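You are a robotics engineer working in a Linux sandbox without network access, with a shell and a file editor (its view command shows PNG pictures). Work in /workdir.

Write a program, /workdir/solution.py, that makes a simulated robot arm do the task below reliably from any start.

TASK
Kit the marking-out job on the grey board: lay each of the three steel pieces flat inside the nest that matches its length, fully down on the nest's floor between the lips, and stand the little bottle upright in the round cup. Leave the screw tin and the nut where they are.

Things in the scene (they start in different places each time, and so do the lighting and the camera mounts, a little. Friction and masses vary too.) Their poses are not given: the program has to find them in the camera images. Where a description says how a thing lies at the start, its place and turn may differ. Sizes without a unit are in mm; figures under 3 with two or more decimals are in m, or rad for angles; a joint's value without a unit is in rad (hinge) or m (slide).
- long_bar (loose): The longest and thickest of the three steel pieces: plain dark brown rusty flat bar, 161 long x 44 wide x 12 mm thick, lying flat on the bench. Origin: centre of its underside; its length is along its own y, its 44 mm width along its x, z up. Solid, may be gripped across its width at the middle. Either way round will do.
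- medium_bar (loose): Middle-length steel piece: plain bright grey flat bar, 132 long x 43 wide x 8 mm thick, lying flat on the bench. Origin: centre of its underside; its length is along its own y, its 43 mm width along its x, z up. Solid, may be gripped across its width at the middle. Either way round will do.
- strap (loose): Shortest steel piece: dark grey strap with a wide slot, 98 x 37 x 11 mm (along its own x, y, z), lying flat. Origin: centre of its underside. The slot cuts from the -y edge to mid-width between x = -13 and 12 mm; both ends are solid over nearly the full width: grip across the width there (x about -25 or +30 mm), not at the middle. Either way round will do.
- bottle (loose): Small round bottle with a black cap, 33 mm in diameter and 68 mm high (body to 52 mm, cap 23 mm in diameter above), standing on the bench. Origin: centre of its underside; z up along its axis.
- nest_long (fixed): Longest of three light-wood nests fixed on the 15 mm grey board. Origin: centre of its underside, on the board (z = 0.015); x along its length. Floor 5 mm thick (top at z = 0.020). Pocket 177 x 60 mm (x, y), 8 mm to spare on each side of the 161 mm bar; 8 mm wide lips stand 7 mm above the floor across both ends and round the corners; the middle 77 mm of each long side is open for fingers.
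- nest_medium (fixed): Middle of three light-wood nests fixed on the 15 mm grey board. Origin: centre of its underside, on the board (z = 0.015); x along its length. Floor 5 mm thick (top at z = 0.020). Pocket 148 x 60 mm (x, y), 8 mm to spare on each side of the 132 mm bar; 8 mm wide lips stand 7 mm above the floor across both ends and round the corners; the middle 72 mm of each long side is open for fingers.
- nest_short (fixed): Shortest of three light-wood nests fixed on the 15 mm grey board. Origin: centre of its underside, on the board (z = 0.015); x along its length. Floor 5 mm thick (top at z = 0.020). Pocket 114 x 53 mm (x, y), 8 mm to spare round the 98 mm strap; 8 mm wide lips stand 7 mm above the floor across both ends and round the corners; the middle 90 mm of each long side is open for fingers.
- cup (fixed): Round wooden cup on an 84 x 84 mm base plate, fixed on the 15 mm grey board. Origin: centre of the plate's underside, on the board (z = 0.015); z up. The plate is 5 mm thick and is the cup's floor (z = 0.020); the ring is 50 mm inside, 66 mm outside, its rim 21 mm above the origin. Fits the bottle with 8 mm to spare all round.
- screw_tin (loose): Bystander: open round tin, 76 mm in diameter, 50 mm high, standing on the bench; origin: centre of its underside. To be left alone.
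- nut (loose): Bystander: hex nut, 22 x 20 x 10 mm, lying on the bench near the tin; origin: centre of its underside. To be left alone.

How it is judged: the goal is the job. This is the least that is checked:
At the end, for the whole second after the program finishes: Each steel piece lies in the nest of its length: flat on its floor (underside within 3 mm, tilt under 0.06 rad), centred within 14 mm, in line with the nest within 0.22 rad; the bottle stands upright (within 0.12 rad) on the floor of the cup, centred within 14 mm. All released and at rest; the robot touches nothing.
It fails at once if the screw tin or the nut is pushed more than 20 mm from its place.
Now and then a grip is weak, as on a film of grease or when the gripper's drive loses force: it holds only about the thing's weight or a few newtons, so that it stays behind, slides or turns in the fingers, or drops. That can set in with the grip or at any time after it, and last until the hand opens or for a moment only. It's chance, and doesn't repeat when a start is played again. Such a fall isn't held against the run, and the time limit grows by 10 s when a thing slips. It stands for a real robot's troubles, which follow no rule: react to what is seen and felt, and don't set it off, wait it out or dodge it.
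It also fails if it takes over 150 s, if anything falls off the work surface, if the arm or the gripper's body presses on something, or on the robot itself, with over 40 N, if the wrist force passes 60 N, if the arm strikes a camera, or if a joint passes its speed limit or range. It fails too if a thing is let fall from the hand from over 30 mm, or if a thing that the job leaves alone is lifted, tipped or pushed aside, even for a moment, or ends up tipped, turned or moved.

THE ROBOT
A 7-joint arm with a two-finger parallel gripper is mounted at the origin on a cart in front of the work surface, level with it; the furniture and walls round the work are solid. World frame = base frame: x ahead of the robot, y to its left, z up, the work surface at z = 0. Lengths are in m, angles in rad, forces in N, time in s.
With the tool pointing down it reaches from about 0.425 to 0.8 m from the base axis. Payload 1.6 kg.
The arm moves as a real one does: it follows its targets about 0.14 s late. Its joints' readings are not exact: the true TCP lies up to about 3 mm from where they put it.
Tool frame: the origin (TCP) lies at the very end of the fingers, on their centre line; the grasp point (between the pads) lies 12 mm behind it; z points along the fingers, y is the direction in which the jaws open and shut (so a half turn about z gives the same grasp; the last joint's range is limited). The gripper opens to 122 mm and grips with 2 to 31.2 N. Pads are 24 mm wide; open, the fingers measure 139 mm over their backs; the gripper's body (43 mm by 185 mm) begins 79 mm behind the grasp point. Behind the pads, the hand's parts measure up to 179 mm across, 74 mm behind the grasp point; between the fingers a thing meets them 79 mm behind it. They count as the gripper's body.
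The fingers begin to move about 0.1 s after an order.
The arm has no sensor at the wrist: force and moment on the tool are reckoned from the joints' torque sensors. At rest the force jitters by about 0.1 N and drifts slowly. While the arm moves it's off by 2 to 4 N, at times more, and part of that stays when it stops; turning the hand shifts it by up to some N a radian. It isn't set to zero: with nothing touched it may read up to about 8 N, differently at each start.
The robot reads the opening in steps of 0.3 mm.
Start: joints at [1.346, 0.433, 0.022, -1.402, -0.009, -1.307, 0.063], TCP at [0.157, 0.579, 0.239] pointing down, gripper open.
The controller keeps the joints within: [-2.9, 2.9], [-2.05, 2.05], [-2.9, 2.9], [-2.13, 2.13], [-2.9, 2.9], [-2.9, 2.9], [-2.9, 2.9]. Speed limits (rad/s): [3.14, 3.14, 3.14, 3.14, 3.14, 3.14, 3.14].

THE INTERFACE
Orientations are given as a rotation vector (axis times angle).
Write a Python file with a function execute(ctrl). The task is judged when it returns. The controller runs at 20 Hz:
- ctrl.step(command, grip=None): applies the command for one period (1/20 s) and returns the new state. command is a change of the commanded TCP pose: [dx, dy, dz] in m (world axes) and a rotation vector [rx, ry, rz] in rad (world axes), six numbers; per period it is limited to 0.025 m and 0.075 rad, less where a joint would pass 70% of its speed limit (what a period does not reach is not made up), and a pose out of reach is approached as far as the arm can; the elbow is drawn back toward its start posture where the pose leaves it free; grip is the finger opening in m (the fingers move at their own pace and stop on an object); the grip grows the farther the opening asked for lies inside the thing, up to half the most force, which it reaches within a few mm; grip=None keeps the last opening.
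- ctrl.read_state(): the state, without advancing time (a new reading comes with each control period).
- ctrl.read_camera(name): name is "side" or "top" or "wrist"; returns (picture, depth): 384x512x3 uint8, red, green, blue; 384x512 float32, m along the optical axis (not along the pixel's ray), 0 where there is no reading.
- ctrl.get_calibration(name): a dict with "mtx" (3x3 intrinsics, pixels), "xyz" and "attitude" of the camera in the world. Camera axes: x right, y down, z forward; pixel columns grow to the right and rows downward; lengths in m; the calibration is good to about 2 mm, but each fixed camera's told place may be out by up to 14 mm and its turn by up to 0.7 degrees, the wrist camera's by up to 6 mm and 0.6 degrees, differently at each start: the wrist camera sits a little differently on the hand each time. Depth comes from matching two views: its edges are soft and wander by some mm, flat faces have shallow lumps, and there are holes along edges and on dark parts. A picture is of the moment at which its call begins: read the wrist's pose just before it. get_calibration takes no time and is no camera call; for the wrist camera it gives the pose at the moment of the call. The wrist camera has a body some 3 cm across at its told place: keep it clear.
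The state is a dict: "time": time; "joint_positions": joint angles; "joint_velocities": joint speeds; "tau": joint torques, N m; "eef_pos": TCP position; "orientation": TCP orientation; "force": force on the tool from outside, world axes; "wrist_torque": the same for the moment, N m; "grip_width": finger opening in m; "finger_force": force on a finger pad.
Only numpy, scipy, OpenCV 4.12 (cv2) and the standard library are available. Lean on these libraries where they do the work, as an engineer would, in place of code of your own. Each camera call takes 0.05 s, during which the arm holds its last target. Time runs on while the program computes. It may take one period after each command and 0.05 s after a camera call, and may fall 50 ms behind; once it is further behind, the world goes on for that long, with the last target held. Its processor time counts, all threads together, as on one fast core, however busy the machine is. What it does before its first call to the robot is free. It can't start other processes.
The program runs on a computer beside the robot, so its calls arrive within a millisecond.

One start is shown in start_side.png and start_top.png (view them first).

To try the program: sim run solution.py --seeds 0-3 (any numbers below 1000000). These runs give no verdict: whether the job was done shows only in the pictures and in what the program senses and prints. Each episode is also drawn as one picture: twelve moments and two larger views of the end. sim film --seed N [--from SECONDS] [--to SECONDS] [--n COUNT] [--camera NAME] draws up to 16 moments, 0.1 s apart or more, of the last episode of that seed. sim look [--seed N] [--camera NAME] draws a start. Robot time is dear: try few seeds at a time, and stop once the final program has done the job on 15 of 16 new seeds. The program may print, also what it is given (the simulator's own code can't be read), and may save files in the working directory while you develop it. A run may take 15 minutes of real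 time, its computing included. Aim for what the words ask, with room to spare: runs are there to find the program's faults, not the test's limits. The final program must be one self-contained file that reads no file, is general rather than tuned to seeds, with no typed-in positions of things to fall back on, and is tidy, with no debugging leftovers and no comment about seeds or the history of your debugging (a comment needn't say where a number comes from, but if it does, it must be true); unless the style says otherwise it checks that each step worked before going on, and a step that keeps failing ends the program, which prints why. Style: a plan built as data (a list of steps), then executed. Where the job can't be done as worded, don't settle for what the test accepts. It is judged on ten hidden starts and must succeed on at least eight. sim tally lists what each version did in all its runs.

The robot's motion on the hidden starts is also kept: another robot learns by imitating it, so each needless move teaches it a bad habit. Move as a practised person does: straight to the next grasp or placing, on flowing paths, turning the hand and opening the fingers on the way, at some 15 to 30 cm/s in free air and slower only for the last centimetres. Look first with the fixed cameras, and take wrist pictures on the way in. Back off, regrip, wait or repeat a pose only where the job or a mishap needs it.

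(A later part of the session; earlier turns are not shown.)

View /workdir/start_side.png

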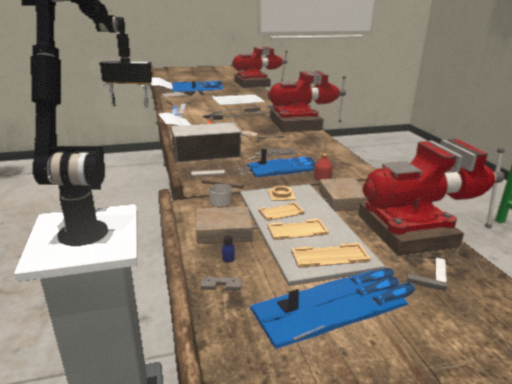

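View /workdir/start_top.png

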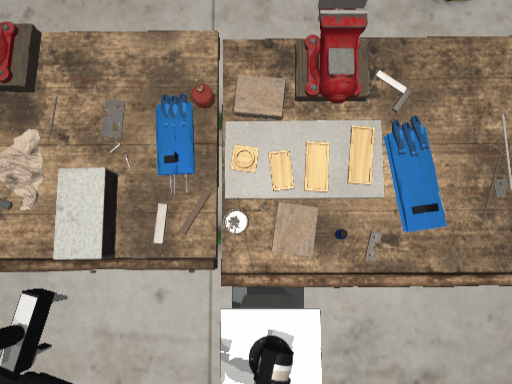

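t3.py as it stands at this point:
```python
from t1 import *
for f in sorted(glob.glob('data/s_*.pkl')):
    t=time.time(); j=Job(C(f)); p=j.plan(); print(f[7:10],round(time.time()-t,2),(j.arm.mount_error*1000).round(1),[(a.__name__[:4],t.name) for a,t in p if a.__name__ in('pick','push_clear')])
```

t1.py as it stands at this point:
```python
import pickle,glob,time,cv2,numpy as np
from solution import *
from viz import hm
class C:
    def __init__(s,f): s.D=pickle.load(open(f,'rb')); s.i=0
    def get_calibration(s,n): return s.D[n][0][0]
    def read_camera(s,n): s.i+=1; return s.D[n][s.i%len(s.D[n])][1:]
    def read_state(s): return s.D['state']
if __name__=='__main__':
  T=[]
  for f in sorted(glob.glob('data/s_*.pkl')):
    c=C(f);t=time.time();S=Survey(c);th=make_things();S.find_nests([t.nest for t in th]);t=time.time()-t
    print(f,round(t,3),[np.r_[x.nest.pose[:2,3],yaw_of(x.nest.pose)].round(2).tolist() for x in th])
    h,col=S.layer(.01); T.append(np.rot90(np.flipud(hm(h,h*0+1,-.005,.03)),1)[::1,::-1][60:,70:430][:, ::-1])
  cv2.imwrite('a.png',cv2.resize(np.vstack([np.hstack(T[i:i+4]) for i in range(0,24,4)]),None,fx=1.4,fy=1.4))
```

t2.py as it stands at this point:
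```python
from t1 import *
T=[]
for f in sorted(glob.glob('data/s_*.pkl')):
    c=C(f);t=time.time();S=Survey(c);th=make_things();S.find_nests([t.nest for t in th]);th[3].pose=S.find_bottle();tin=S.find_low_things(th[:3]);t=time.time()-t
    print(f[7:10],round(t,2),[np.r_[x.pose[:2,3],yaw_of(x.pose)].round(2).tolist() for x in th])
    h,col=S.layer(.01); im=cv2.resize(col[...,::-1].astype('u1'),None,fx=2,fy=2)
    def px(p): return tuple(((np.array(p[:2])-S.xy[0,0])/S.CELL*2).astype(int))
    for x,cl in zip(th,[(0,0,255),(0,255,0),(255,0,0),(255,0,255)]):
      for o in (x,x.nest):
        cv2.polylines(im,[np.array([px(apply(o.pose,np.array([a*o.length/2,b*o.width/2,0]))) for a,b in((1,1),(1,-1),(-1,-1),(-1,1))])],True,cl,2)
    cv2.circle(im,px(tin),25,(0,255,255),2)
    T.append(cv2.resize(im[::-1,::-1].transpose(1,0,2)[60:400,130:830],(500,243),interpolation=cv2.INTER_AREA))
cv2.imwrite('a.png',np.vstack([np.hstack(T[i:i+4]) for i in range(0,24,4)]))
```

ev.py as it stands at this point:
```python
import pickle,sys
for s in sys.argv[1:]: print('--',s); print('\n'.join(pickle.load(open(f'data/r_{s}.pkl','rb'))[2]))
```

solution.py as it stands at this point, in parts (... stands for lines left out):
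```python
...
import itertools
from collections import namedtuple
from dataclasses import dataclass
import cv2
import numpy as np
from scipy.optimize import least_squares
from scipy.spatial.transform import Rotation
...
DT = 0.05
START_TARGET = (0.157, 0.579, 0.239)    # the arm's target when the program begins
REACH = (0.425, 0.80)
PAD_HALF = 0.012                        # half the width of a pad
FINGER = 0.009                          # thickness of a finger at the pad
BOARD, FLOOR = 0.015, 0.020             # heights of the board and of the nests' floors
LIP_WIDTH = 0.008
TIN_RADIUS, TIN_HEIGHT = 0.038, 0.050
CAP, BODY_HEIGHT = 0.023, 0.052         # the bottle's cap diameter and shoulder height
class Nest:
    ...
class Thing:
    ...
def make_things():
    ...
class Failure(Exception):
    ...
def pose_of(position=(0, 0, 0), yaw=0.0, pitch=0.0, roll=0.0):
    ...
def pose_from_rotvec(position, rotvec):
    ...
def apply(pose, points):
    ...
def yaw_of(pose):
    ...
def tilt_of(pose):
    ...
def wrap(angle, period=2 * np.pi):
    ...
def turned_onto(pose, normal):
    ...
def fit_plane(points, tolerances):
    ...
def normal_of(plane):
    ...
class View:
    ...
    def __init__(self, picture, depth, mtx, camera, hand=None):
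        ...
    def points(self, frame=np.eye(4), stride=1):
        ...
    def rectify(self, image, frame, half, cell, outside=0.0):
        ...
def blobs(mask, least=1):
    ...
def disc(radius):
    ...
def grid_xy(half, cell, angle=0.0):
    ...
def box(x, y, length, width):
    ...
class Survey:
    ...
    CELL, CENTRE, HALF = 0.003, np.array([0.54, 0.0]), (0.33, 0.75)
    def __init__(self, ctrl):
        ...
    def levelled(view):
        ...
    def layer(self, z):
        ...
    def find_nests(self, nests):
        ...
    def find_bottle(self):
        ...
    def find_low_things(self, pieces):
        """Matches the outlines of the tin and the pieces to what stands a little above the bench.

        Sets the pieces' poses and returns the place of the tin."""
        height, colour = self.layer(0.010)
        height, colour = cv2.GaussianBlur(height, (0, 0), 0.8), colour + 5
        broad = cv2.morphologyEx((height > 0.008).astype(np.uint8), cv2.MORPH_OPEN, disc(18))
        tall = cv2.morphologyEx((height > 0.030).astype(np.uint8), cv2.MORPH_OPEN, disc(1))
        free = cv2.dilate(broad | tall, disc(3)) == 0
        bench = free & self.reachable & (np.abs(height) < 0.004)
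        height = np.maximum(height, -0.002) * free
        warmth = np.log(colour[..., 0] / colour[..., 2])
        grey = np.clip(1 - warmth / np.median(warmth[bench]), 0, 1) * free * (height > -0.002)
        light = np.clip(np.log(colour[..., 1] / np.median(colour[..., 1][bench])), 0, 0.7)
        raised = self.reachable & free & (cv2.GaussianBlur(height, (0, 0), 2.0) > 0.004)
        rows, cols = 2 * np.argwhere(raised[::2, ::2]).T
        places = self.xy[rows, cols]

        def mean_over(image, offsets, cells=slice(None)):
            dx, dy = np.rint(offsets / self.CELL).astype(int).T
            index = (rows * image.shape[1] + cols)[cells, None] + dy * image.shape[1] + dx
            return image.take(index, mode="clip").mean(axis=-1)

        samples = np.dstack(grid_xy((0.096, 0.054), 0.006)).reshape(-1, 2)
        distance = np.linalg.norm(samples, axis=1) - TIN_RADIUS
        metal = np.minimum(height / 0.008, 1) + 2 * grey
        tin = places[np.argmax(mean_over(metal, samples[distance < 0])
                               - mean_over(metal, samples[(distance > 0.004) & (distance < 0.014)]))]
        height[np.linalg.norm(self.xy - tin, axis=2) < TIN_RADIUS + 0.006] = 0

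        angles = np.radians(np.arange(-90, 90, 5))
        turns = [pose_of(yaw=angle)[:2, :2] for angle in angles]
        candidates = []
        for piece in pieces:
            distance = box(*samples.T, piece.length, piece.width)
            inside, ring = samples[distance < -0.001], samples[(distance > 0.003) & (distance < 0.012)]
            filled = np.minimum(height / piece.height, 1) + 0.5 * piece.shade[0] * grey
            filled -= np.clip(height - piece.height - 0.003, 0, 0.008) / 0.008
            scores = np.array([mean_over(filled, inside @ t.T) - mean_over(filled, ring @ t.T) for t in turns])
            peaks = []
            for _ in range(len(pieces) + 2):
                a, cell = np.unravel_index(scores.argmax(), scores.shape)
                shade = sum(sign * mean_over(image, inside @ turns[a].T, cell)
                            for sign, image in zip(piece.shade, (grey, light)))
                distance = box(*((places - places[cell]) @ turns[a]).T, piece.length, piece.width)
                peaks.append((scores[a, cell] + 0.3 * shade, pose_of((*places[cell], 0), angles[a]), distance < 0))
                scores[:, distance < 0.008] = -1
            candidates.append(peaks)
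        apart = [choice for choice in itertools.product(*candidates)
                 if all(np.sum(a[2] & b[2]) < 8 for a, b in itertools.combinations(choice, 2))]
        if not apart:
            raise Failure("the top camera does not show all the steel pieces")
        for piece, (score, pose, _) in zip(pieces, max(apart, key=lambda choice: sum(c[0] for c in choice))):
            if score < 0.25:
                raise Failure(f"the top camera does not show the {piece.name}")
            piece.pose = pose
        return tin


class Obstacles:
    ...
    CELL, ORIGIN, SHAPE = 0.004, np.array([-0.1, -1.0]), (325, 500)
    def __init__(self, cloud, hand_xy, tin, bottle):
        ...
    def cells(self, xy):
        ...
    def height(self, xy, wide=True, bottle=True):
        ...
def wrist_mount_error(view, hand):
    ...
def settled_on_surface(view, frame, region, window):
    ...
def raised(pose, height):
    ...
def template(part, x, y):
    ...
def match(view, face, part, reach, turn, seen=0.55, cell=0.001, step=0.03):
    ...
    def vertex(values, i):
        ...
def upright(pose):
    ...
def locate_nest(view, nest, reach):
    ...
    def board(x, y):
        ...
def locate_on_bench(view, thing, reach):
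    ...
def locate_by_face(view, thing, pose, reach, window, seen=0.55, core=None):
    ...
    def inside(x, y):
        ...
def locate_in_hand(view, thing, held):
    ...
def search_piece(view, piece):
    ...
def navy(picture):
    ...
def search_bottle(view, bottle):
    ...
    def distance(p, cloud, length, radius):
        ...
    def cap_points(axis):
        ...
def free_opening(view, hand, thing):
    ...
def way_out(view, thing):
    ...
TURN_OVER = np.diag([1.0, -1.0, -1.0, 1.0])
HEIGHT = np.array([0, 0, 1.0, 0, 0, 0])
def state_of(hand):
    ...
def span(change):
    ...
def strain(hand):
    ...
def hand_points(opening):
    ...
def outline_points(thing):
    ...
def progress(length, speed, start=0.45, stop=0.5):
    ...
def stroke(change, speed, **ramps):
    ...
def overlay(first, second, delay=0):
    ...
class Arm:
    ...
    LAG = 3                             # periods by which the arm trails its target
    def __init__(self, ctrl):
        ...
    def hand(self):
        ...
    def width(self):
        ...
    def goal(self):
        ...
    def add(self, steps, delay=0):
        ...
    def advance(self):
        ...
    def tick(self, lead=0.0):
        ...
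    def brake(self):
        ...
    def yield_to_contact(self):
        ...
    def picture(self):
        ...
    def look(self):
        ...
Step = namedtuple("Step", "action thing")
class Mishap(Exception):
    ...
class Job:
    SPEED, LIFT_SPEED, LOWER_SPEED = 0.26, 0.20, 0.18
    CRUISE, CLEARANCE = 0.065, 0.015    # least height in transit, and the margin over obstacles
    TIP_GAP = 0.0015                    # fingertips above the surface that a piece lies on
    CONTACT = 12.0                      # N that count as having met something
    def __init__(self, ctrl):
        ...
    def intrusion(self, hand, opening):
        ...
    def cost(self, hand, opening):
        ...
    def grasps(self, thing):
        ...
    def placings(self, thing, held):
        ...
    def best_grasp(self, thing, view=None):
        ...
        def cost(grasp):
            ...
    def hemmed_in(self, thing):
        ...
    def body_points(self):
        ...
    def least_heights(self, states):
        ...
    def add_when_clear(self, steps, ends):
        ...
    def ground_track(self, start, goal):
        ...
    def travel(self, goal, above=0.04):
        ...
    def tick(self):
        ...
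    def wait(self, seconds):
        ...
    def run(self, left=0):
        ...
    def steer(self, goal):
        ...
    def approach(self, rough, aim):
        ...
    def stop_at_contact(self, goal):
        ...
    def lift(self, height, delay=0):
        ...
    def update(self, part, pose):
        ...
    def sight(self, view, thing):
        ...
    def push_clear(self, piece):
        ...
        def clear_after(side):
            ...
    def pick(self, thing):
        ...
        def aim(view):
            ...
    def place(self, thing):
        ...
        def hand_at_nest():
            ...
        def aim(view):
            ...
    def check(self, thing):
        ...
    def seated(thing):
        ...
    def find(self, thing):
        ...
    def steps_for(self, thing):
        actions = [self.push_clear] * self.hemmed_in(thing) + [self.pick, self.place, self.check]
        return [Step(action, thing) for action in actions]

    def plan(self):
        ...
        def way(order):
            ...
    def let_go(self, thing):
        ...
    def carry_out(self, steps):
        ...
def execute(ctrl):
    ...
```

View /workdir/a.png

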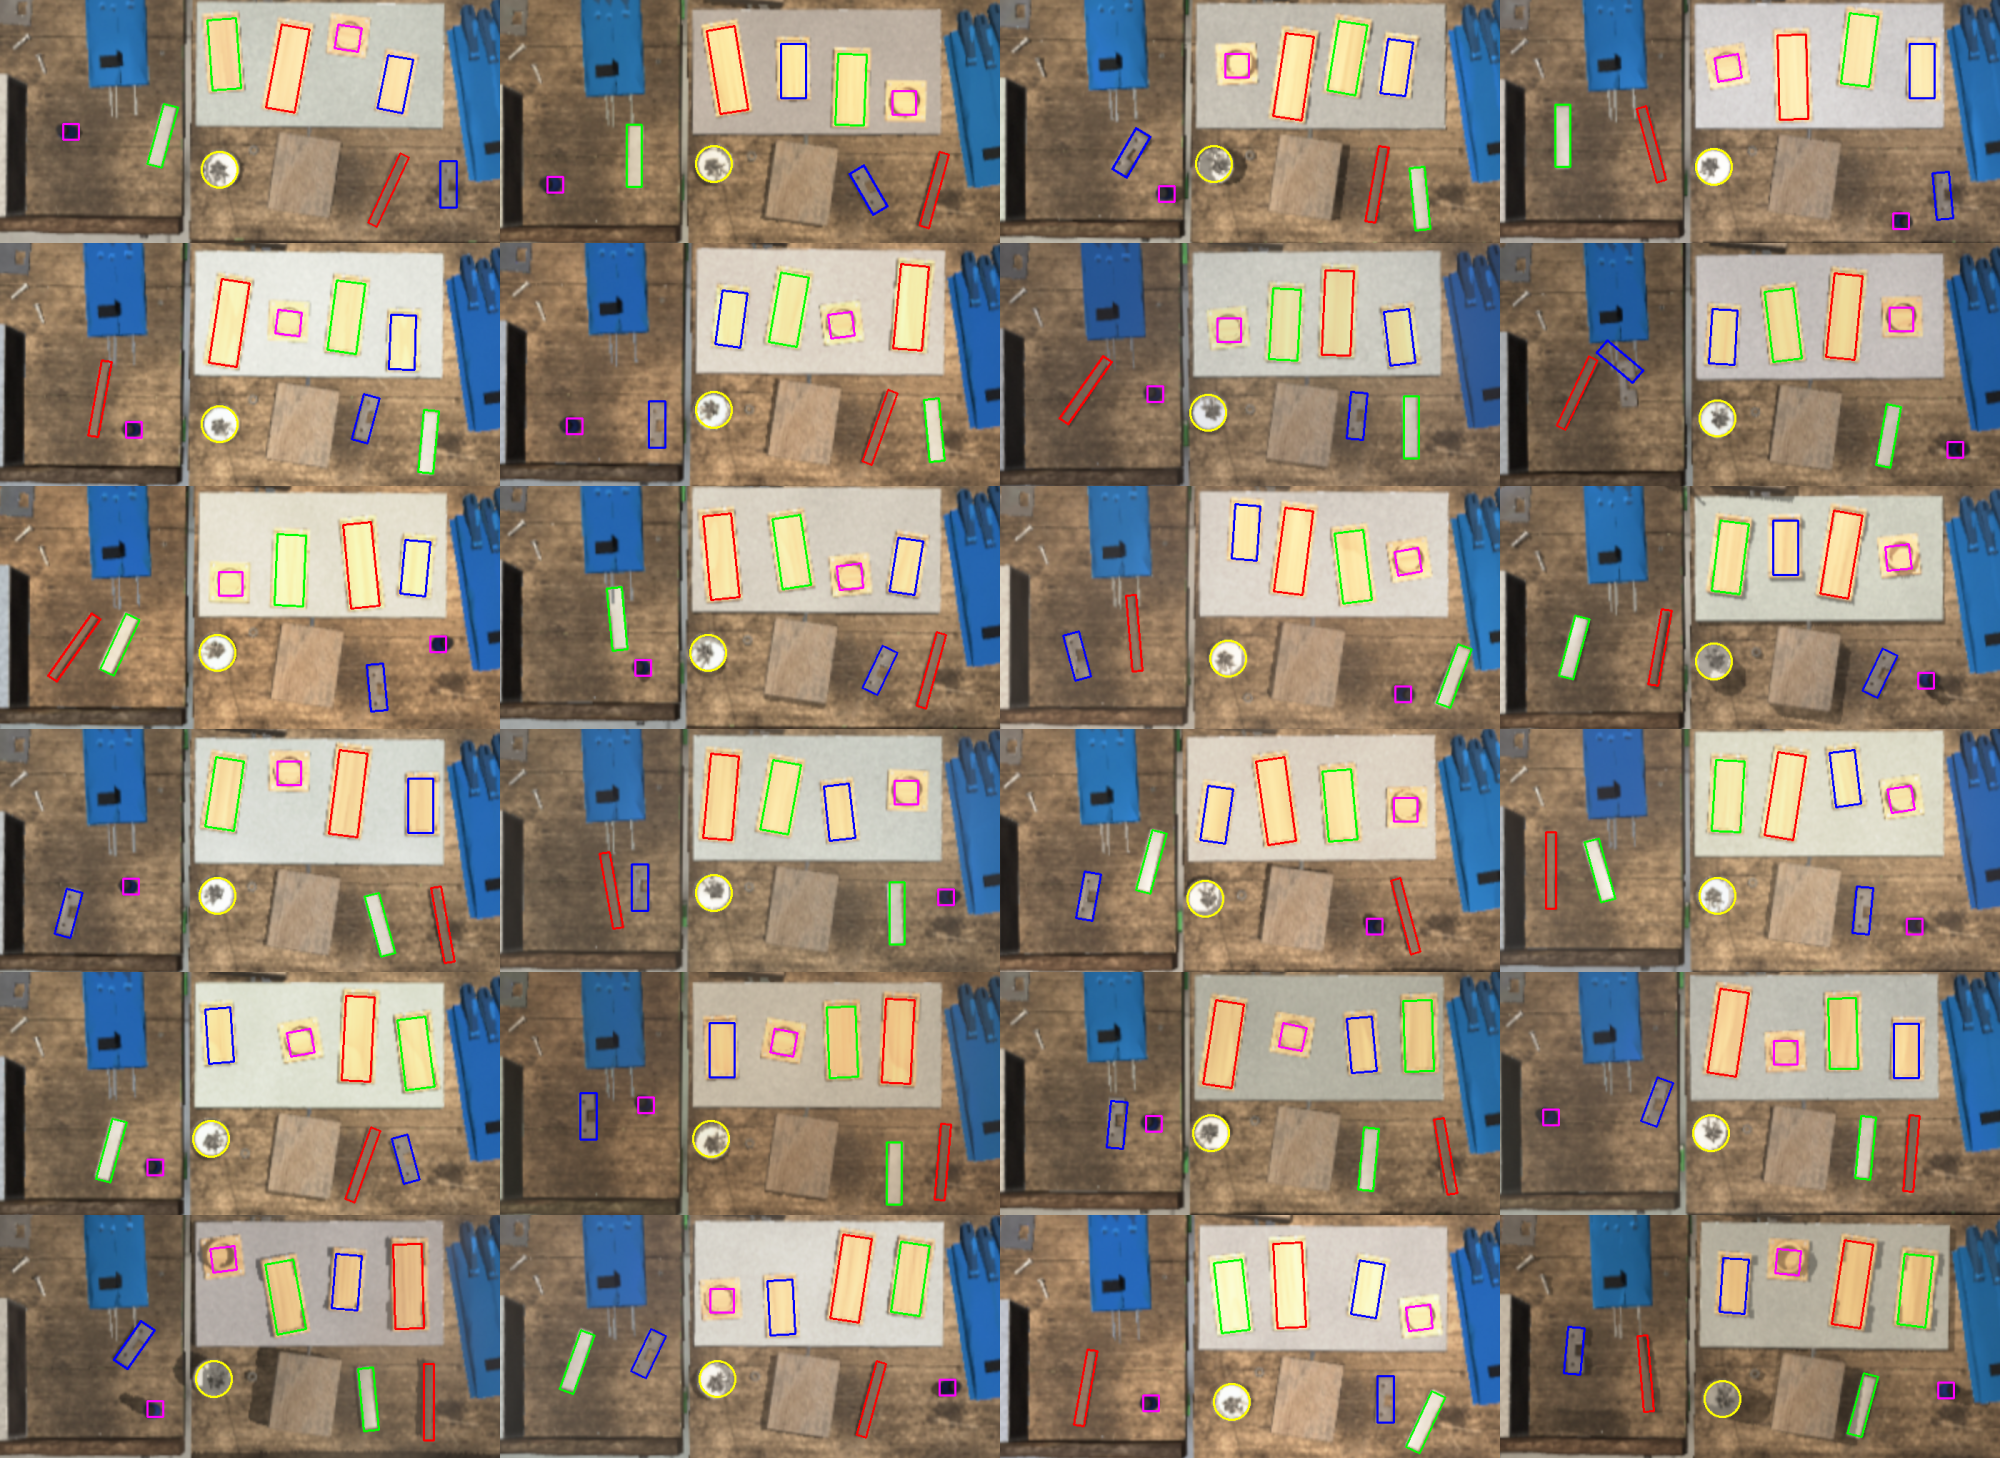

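```bash
cd /workdir; wc -l solution.py; sed -i 's/actions = \[self.push_clear\] \* self.hemmed_in(thing) + \[/actions = ([self.push_clear] if self.hemmed_in(thing) else []) + [/' solution.py; python3 t3.py; cat > v7.py <<'E'
from t1 import *
T=[]
for n in (7,9,20,18):
    S=Survey(C('data/s_%03d.pkl'%n)); h,col=S.layer(.01); col=col+5
    w=np.log(col[...,0]/col[...,2]); g=np.clip(1-w/np.median(w[S.reachable&(abs(h)<.004)]),0,1)
    f=lambda a:cv2.resize(a[::-1,::-1].swapaxes(0,1)[80:150,115:185].copy(),None,fx=6,fy=6,interpolation=0)
    T.append(np.vstack([f(col[...,::-1].clip(0,255).astype('u1')),f(hm(h,h*0+1,-.005,.03)),f(hm(g,h*0+1,0,1))]))
cv2.imwrite('a.png',np.hstack(T))
E
python3 v7.py
```

View /workdir/a.png

```text
1129 solution.py
000 0.33 [-3.3 -2.6  5.4] [('pick', 'bottle'), ('pick', 'strap'), ('pick', 'long bar'), ('pick', 'medium bar')]
001 0.42 [-2.6  3.4  5. ] [('pick', 'bottle'), ('pick', 'long bar'), ('pick', 'medium bar'), ('pick', 'strap')]
002 0.2 [-4.8 -1.5  4.4] [('pick', 'bottle'), ('pick', 'strap'), ('pick', 'medium bar'), ('pick', 'long bar')]
003 0.14 [-0.1 -1.   6.1] [('pick', 'long bar'), ('pick', 'strap'), ('pick', 'bottle'), ('push', 'medium bar'), ('pick', 'medium bar')]
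004 0.13 [ 1.  -0.8  0.6] [('pick', 'long bar'), ('pick', 'bottle'), ('pick', 'strap'), ('pick', 'medium bar')]
005 0.12 [ 4.1 -2.   3.4] [('pick', 'bottle'), ('pick', 'long bar'), ('pick', 'medium bar'), ('pick', 'strap')]
006 0.17 [-0.1 -2.5  8.7] [('pick', 'long bar'), ('pick', 'strap'), ('pick', 'medium bar'), ('pick', 'bottle')]
007 0.22 [-0.2  0.9  6.7] [('pick', 'long bar'), ('pick', 'bottle'), ('pick', 'medium bar'), ('pick', 'strap')]
008 0.2 [-1.8  1.5  5.9] [('pick', 'long bar'), ('pick', 'strap'), ('pick', 'bottle'), ('pick', 'medium bar')]
009 0.2 [-0.4 -2.9  5.1] [('pick', 'bottle'), ('pick', 'strap'), ('pick', 'long bar'), ('pick', 'medium bar')]
010 0.25 [-3.7  3.1  2.2] [('pick', 'strap'), ('pick', 'long bar'), ('pick', 'bottle'), ('pick', 'medium bar')]
011 0.25 [-4.9 -2.3  3.4] [('pick', 'medium bar'), ('pick', 'long bar'), ('pick', 'bottle'), ('pick', 'strap')]
012 0.23 [ 1.7 -0.3  8.1] [('pick', 'bottle'), ('pick', 'long bar'), ('pick', 'medium bar'), ('push', 'strap'), ('pick', 'strap')]
013 0.16 [-0.2 -3.7  7.5] [('pick', 'long bar'), ('pick', 'strap'), ('pick', 'bottle'), ('pick', 'medium bar')]
014 0.18 [-2.7 -2.1  5.8] [('pick', 'strap'), ('pick', 'medium bar'), ('pick', 'bottle'), ('pick', 'long bar')]
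015 0.18 [0.6 4.8 8.4] [('pick', 'medium bar'), ('pick', 'bottle'), ('pick', 'strap'), ('push', 'long bar'), ('pick', 'long bar')]
016 0.17 [-3.6  0.3  7. ] [('pick', 'medium bar'), ('pick', 'strap'), ('pick', 'bottle'), ('pick', 'long bar')]
017 0.16 [3.6 0.5 8.4] [('pick', 'strap'), ('pick', 'bottle'), ('pick', 'medium bar'), ('pick', 'long bar')]
018 0.16 [-3.7 -1.4  8.3] [('pick', 'strap'), ('pick', 'medium bar'), ('pick', 'long bar'), ('pick', 'bottle')]
019 0.17 [-1.7  2.5  4.3] [('pick', 'bottle'), ('pick', 'medium bar'), ('pick', 'long bar'), ('pick', 'strap')]
020 0.22 [ 0.1 -0.9  7.4] [('pick', 'bottle'), ('pick', 'strap'), ('pick', 'long bar'), ('pick', 'medium bar')]
021 0.16 [ 1.7 -0.7  5.1] [('pick', 'medium bar'), ('pick', 'bottle'), ('pick', 'strap'), ('pick', 'long bar')]
022 0.18 [-2.3 -1.4  2.1] [('pick', 'long bar'), ('pick', 'medium bar'), ('pick', 'bottle'), ('pick', 'strap')]
023 0.16 [-1.5 -1.3  9.3] [('pick', 'long bar'), ('pick', 'medium bar'), ('pick', 'bottle'), ('push', 'strap'), ('pick', 'strap')]
```

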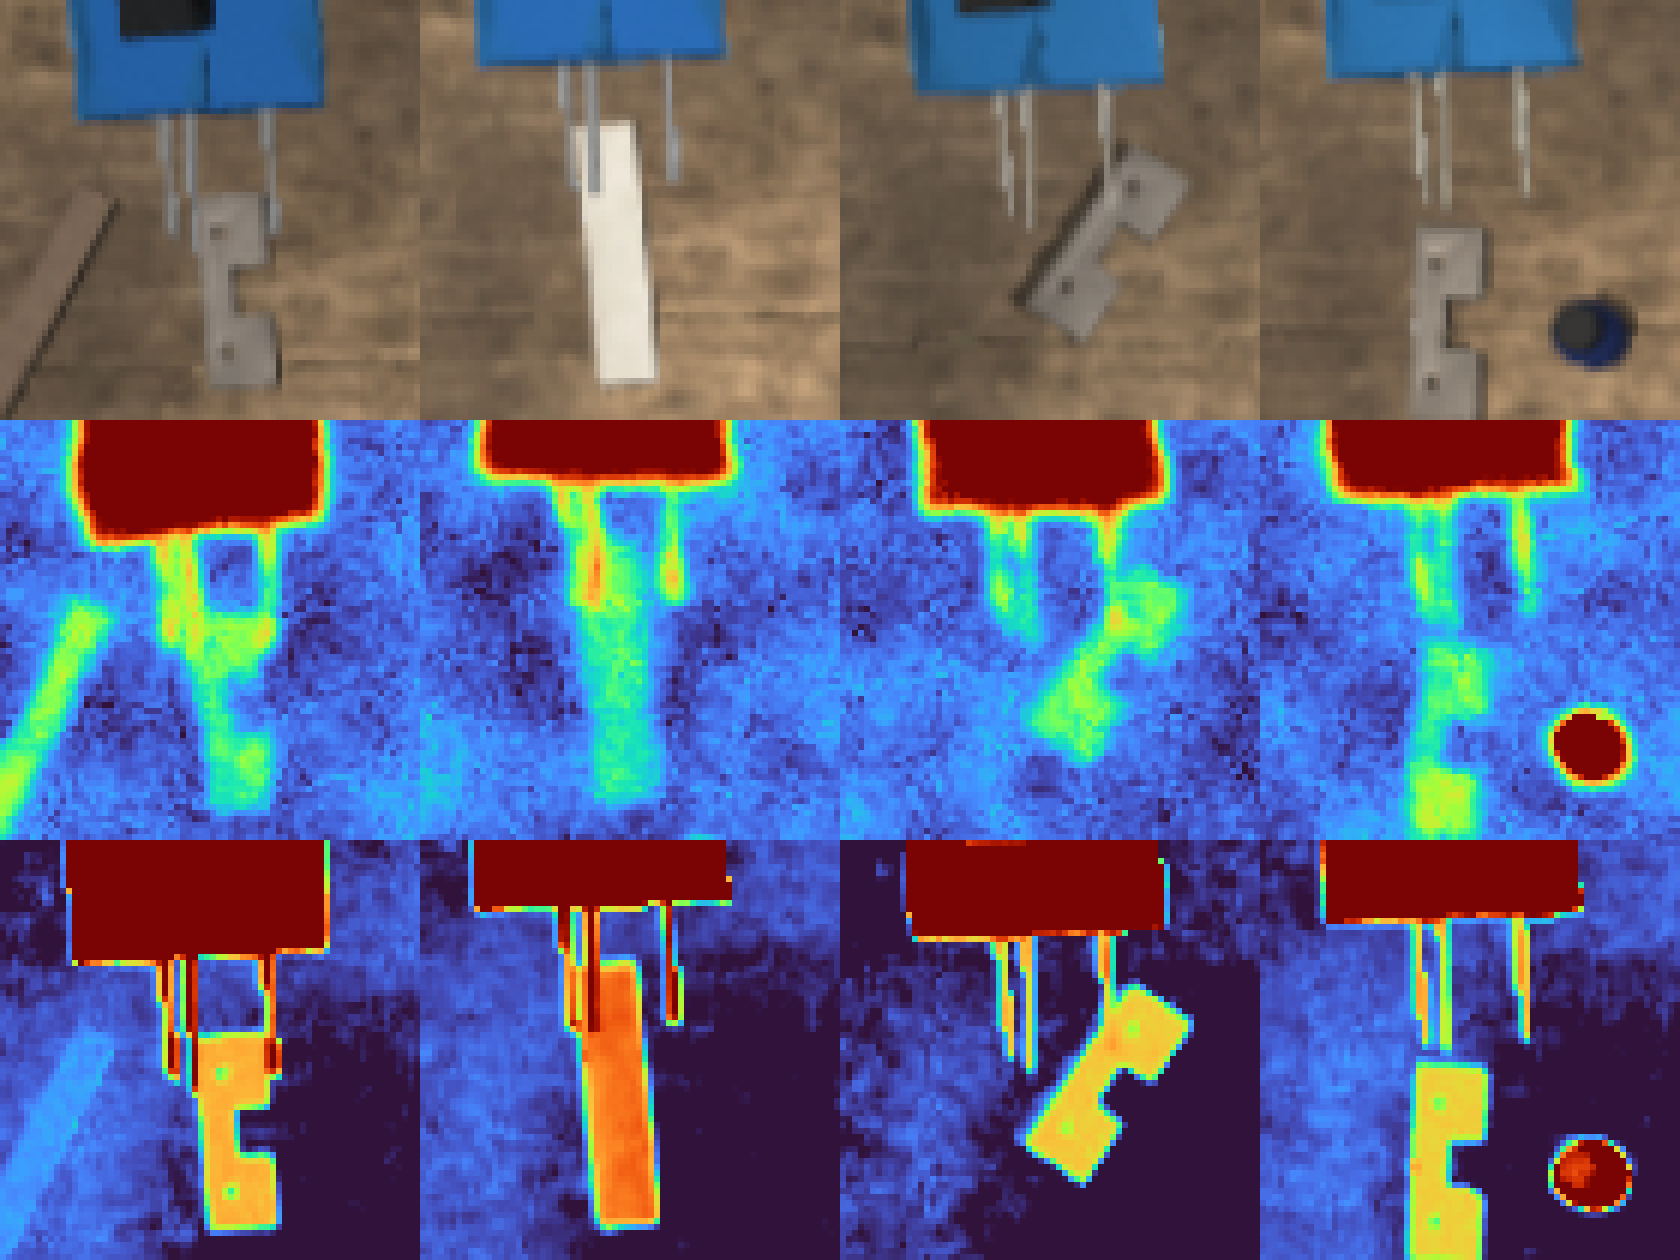

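```bash
cd /workdir; python3 - <<'E'
s=open('solution.py').read()
s=s.replace("""        grey = np.clip(1 - warmth / np.median(warmth[bench]), 0, 1) * free * (height > -0.002)
""","""        grey = np.clip(1.5 * (1 - warmth / np.median(warmth[bench])), 0, 1) * free * (height > -0.002)
        solid_grey = cv2.morphologyEx(grey, cv2.MORPH_OPEN, np.ones((4, 4), np.uint8), anchor=(-1, -1))
""".replace("np.ones((4, 4), np.uint8), anchor=(-1, -1)","disc(2)"))
s=s.replace("0.5 * piece.shade[0] * grey\n","max(piece.shade[0], -0.5) * solid_grey\n")
s=s.replace("inside, ring = samples[distance < -0.001], samples[(distance > 0.003) & (distance < 0.012)]","inside = samples[(distance < -0.001) & (np.abs(samples[:, 0]) >= piece.slot / 2)]\n            ring = samples[(distance > 0.003) & (distance < 0.012)]")
open('solution.py','w').write(s)
open('touch.py','w').write(s+'''
import pickle
def execute(ctrl):
    S=Survey(ctrl); 
    st=ctrl.read_state(); first=(st,ctrl.get_calibration('wrist'))+tuple(ctrl.read_camera('wrist'))
    arm=Arm(ctrl); me=arm.mount_error.copy(); arm.mount_error*=0
    h,_=S.layer(0); free=(abs(cv2.GaussianBlur(h,(0,0),1.5))<.005)
    d=cv2.distanceTransform(free.astype('u1'),cv2.DIST_L2,3)*(S.xy[...,0]<.5)*(S.xy[...,1]<.39)*(S.xy[...,1]>.2)*S.reachable*(np.linalg.norm(S.xy,axis=2)>.45)
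    xy=S.xy[np.unravel_index(d.argmax(),d.shape)]
    arm.opening=.03; log=[]
    def run(n=0):
        for _ in range(len(arm.queue)+n): arm.tick(); log.append((arm.target.copy(),arm.reading))
    arm.add(stroke(np.r_[xy,.16,0,0,0]-arm.goal,.26)); run(); arm.add(stroke(-HEIGHT*.095,.2)); run(8)
    v=arm.picture(); g=settled_on_surface(v,pose_of((*xy,0)),lambda x,y:np.hypot(x,y)<.1,.007)
    arm.add(stroke(-HEIGHT*(.065-g[2,3]-.012),.18,start=.35,stop=.7)); run(6)
    f0=arm.reading['force'][2]; T=[]
    for i in range(80):
        arm.add(-HEIGHT[None]*.0004); run(); T.append((arm.target[2],arm.reading['eef_pos'][2],arm.reading['force'][2]-f0))
        if T[-1][2]>12: break
    print('mount',(me*1e3).round(1),'bench',round(g[2,3]*1e3,1),'free',d.max()*3,'contact z',round(T[-1][1]*1e3,1),'true dz',round((g[2,3]-T[-1][1])*1e3,1))
    print((np.array(T[-14:])*[1e3,1e3,1]).round(1).T)
    arm.add(stroke(HEIGHT*.03,.1)); run()
    pickle.dump((first,log,g[2,3]-T[-1][1]),open('/workdir/data/t_%d.pkl'%(S.view.camera[0,3]*1e8),'wb'))
''')
E
python3 t2.py | sed -n '7,10p;21p'; sim run touch.py --seeds 0-6 | grep -v picture
```

```text
006 0.11 [[0.47, 0.38, -0.61], [0.4, -0.31, 0.0], [0.42, -0.19, -0.09], [0.47, 0.23, 0.0]]
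007 0.13 [[0.47, 0.4, -0.44], [0.38, -0.26, -0.17], [0.49, 0.29, 0.17], [0.35, -0.4, 0.0]]
008 0.11 [[0.44, 0.4, -0.61], [0.45, 0.31, -0.44], [0.35, -0.23, 0.09], [0.45, -0.36, 0.0]]
009 0.11 [[0.4, -0.35, -0.26], [0.5, 0.31, 0.09], [0.4, -0.24, -0.52], [0.4, 0.26, 0.0]]
020 0.09 [[0.39, -0.34, 0.0], [0.4, -0.22, 0.09], [0.51, 0.27, -0.52], [0.38, 0.23, 0.0]]
seed 0: ran (9.05 s)
  peaks (forces smoothed over 0.04 s; joint_speed as a share of its limit): {'wrist_N': 16.86, 'joint_speed': 0.12}
  printed:
    mount [-4.  -2.4  3.8] bench 2.9 free 91.68 contact z 1.4 true dz 1.5
    [[ 2.5  2.1  1.7  1.3  0.9  0.5  0.1 -0.3 -0.7 -1.1 -1.5 -1.9 -2.3 -2.7]
     [ 3.1  2.7  2.3  1.9  1.6  1.6  1.5  1.5  1.5  1.5  1.5  1.5  1.4  1.4]
     [-0.7 -0.5 -0.6 -0.4  1.9  0.4  2.3  3.8  5.3  7.   8.3  9.4 11.  12.2]]
seed 1: ran (9.06 s, 0.11 s of it while the program computed)
  peaks (forces smoothed over 0.04 s; joint_speed as a share of its limit): {'wrist_N': 15.38, 'joint_speed': 0.12}
  printed:
    mount [-3.1  3.6  3.9] bench 2.4 free 77.18641 contact z 1.6 true dz 0.8
    [[ 2.8  2.4  2.   1.6  1.2  0.8  0.4  0.  -0.4 -0.8 -1.2 -1.6 -2.  -2.4]
     [ 3.4  3.   2.6  2.2  1.8  1.7  1.7  1.7  1.7  1.7  1.7  1.6  1.6  1.6]
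     [ 1.3  1.1  1.3  1.3  1.3  2.3  2.7  4.9  6.7  7.9  8.9 10.  11.2 12.3]]
seed 2: ran (8.9 s)
  peaks (forces smoothed over 0.04 s; joint_speed as a share of its limit): {'wrist_N': 16.94, 'joint_speed': 0.12}
  printed:
    mount [-5.5 -1.4  2.6] bench 0.6 free 77.18641 contact z 1.7 true dz -1.1
    [[ 1.8  1.4  1.   0.6  0.2 -0.2 -0.6 -1.  -1.4 -1.8 -2.2 -2.6 -3.  -3.4]
     [ 2.4  2.   1.9  1.8  1.8  1.8  1.8  1.8  1.8  1.8  1.7  1.7  1.7  1.7]
     [ 0.4  0.3  0.5  2.4  3.4  4.7  6.   6.5  7.7  8.6  9.6 10.6 11.5 12.4]]
seed 3: ran (9.05 s)
  peaks (forces smoothed over 0.04 s; joint_speed as a share of its limit): {'wrist_N': 16.33, 'joint_speed': 0.12}
  printed:
    mount [-0.6 -0.7  5.6] bench 3.1 free 88.815 contact z 1.4 true dz 1.7
    [[ 2.7  2.3  1.9  1.5  1.1  0.7  0.3 -0.1 -0.5 -0.9 -1.3 -1.7 -2.1 -2.5]
     [ 3.3  2.9  2.5  2.1  1.7  1.6  1.5  1.5  1.5  1.5  1.5  1.5  1.4  1.4]
     [-0.1 -0.6 -0.3  0.  -0.1  0.3  3.3  4.4  5.8  6.9  8.4  9.6 10.9 12.2]]
seed 4: ran (8.6 s)
  peaks (forces smoothed over 0.04 s; joint_speed as a share of its limit): {'wrist_N': 18.51, 'joint_speed': 0.13}
  printed:
    mount [ 0.3 -0.5 -1.2] bench -3.5 free 68.76 contact z 1.4 true dz -4.9
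    [[ 2.5  2.1  1.7  1.3  0.9  0.5  0.1 -0.3 -0.7 -1.1 -1.5 -1.9 -2.3 -2.7]
     [ 3.2  2.8  2.4  1.9  1.5  1.6  1.5  1.5  1.5  1.5  1.5  1.5  1.4  1.4]
     [ 0.1  0.2  0.  -0.2  3.3  0.2  2.6  5.1  6.5  7.9  9.2 10.8 11.8 13.1]]
seed 5: ran (8.65 s)
  peaks (forces smoothed over 0.04 s; joint_speed as a share of its limit): {'wrist_N': 17.82, 'joint_speed': 0.12}
  printed:
    mount [ 3.4 -1.9  0.9] bench -0.8 free 77.18641 contact z 1.4 true dz -2.2
    [[ 2.4  2.   1.6  1.2  0.8  0.4  0.  -0.4 -0.8 -1.2 -1.6 -2.  -2.4 -2.8]
     [ 3.   2.6  2.2  1.8  1.7  1.6  1.6  1.6  1.5  1.5  1.5  1.5  1.5  1.4]
     [-0.4 -0.3 -0.  -0.5  0.2  2.8  3.9  5.2  6.6  7.7  8.8 10.1 11.4 12.7]]
seed 6: ran (9.3 s)
  peaks (forces smoothed over 0.04 s; joint_speed as a share of its limit): {'wrist_N': 17.62, 'joint_speed': 0.13}
  printed:
    mount [-0.8 -2.3  7.8] bench 5.8 free 80.22 contact z 1.3 true dz 4.5
    [[ 2.6  2.2  1.8  1.4  1.   0.6  0.2 -0.2 -0.6 -1.  -1.4 -1.8 -2.2 -2.6]
     [ 3.2  2.8  2.4  2.   1.6  1.5  1.4  1.4  1.4  1.4  1.4  1.3  1.3  1.3]
     [ 0.1  0.1 -0.3 -0.3 -0.1  0.2  1.9  3.9  5.5  7.   8.2  9.9 11.6 13. ]]
7 run
```

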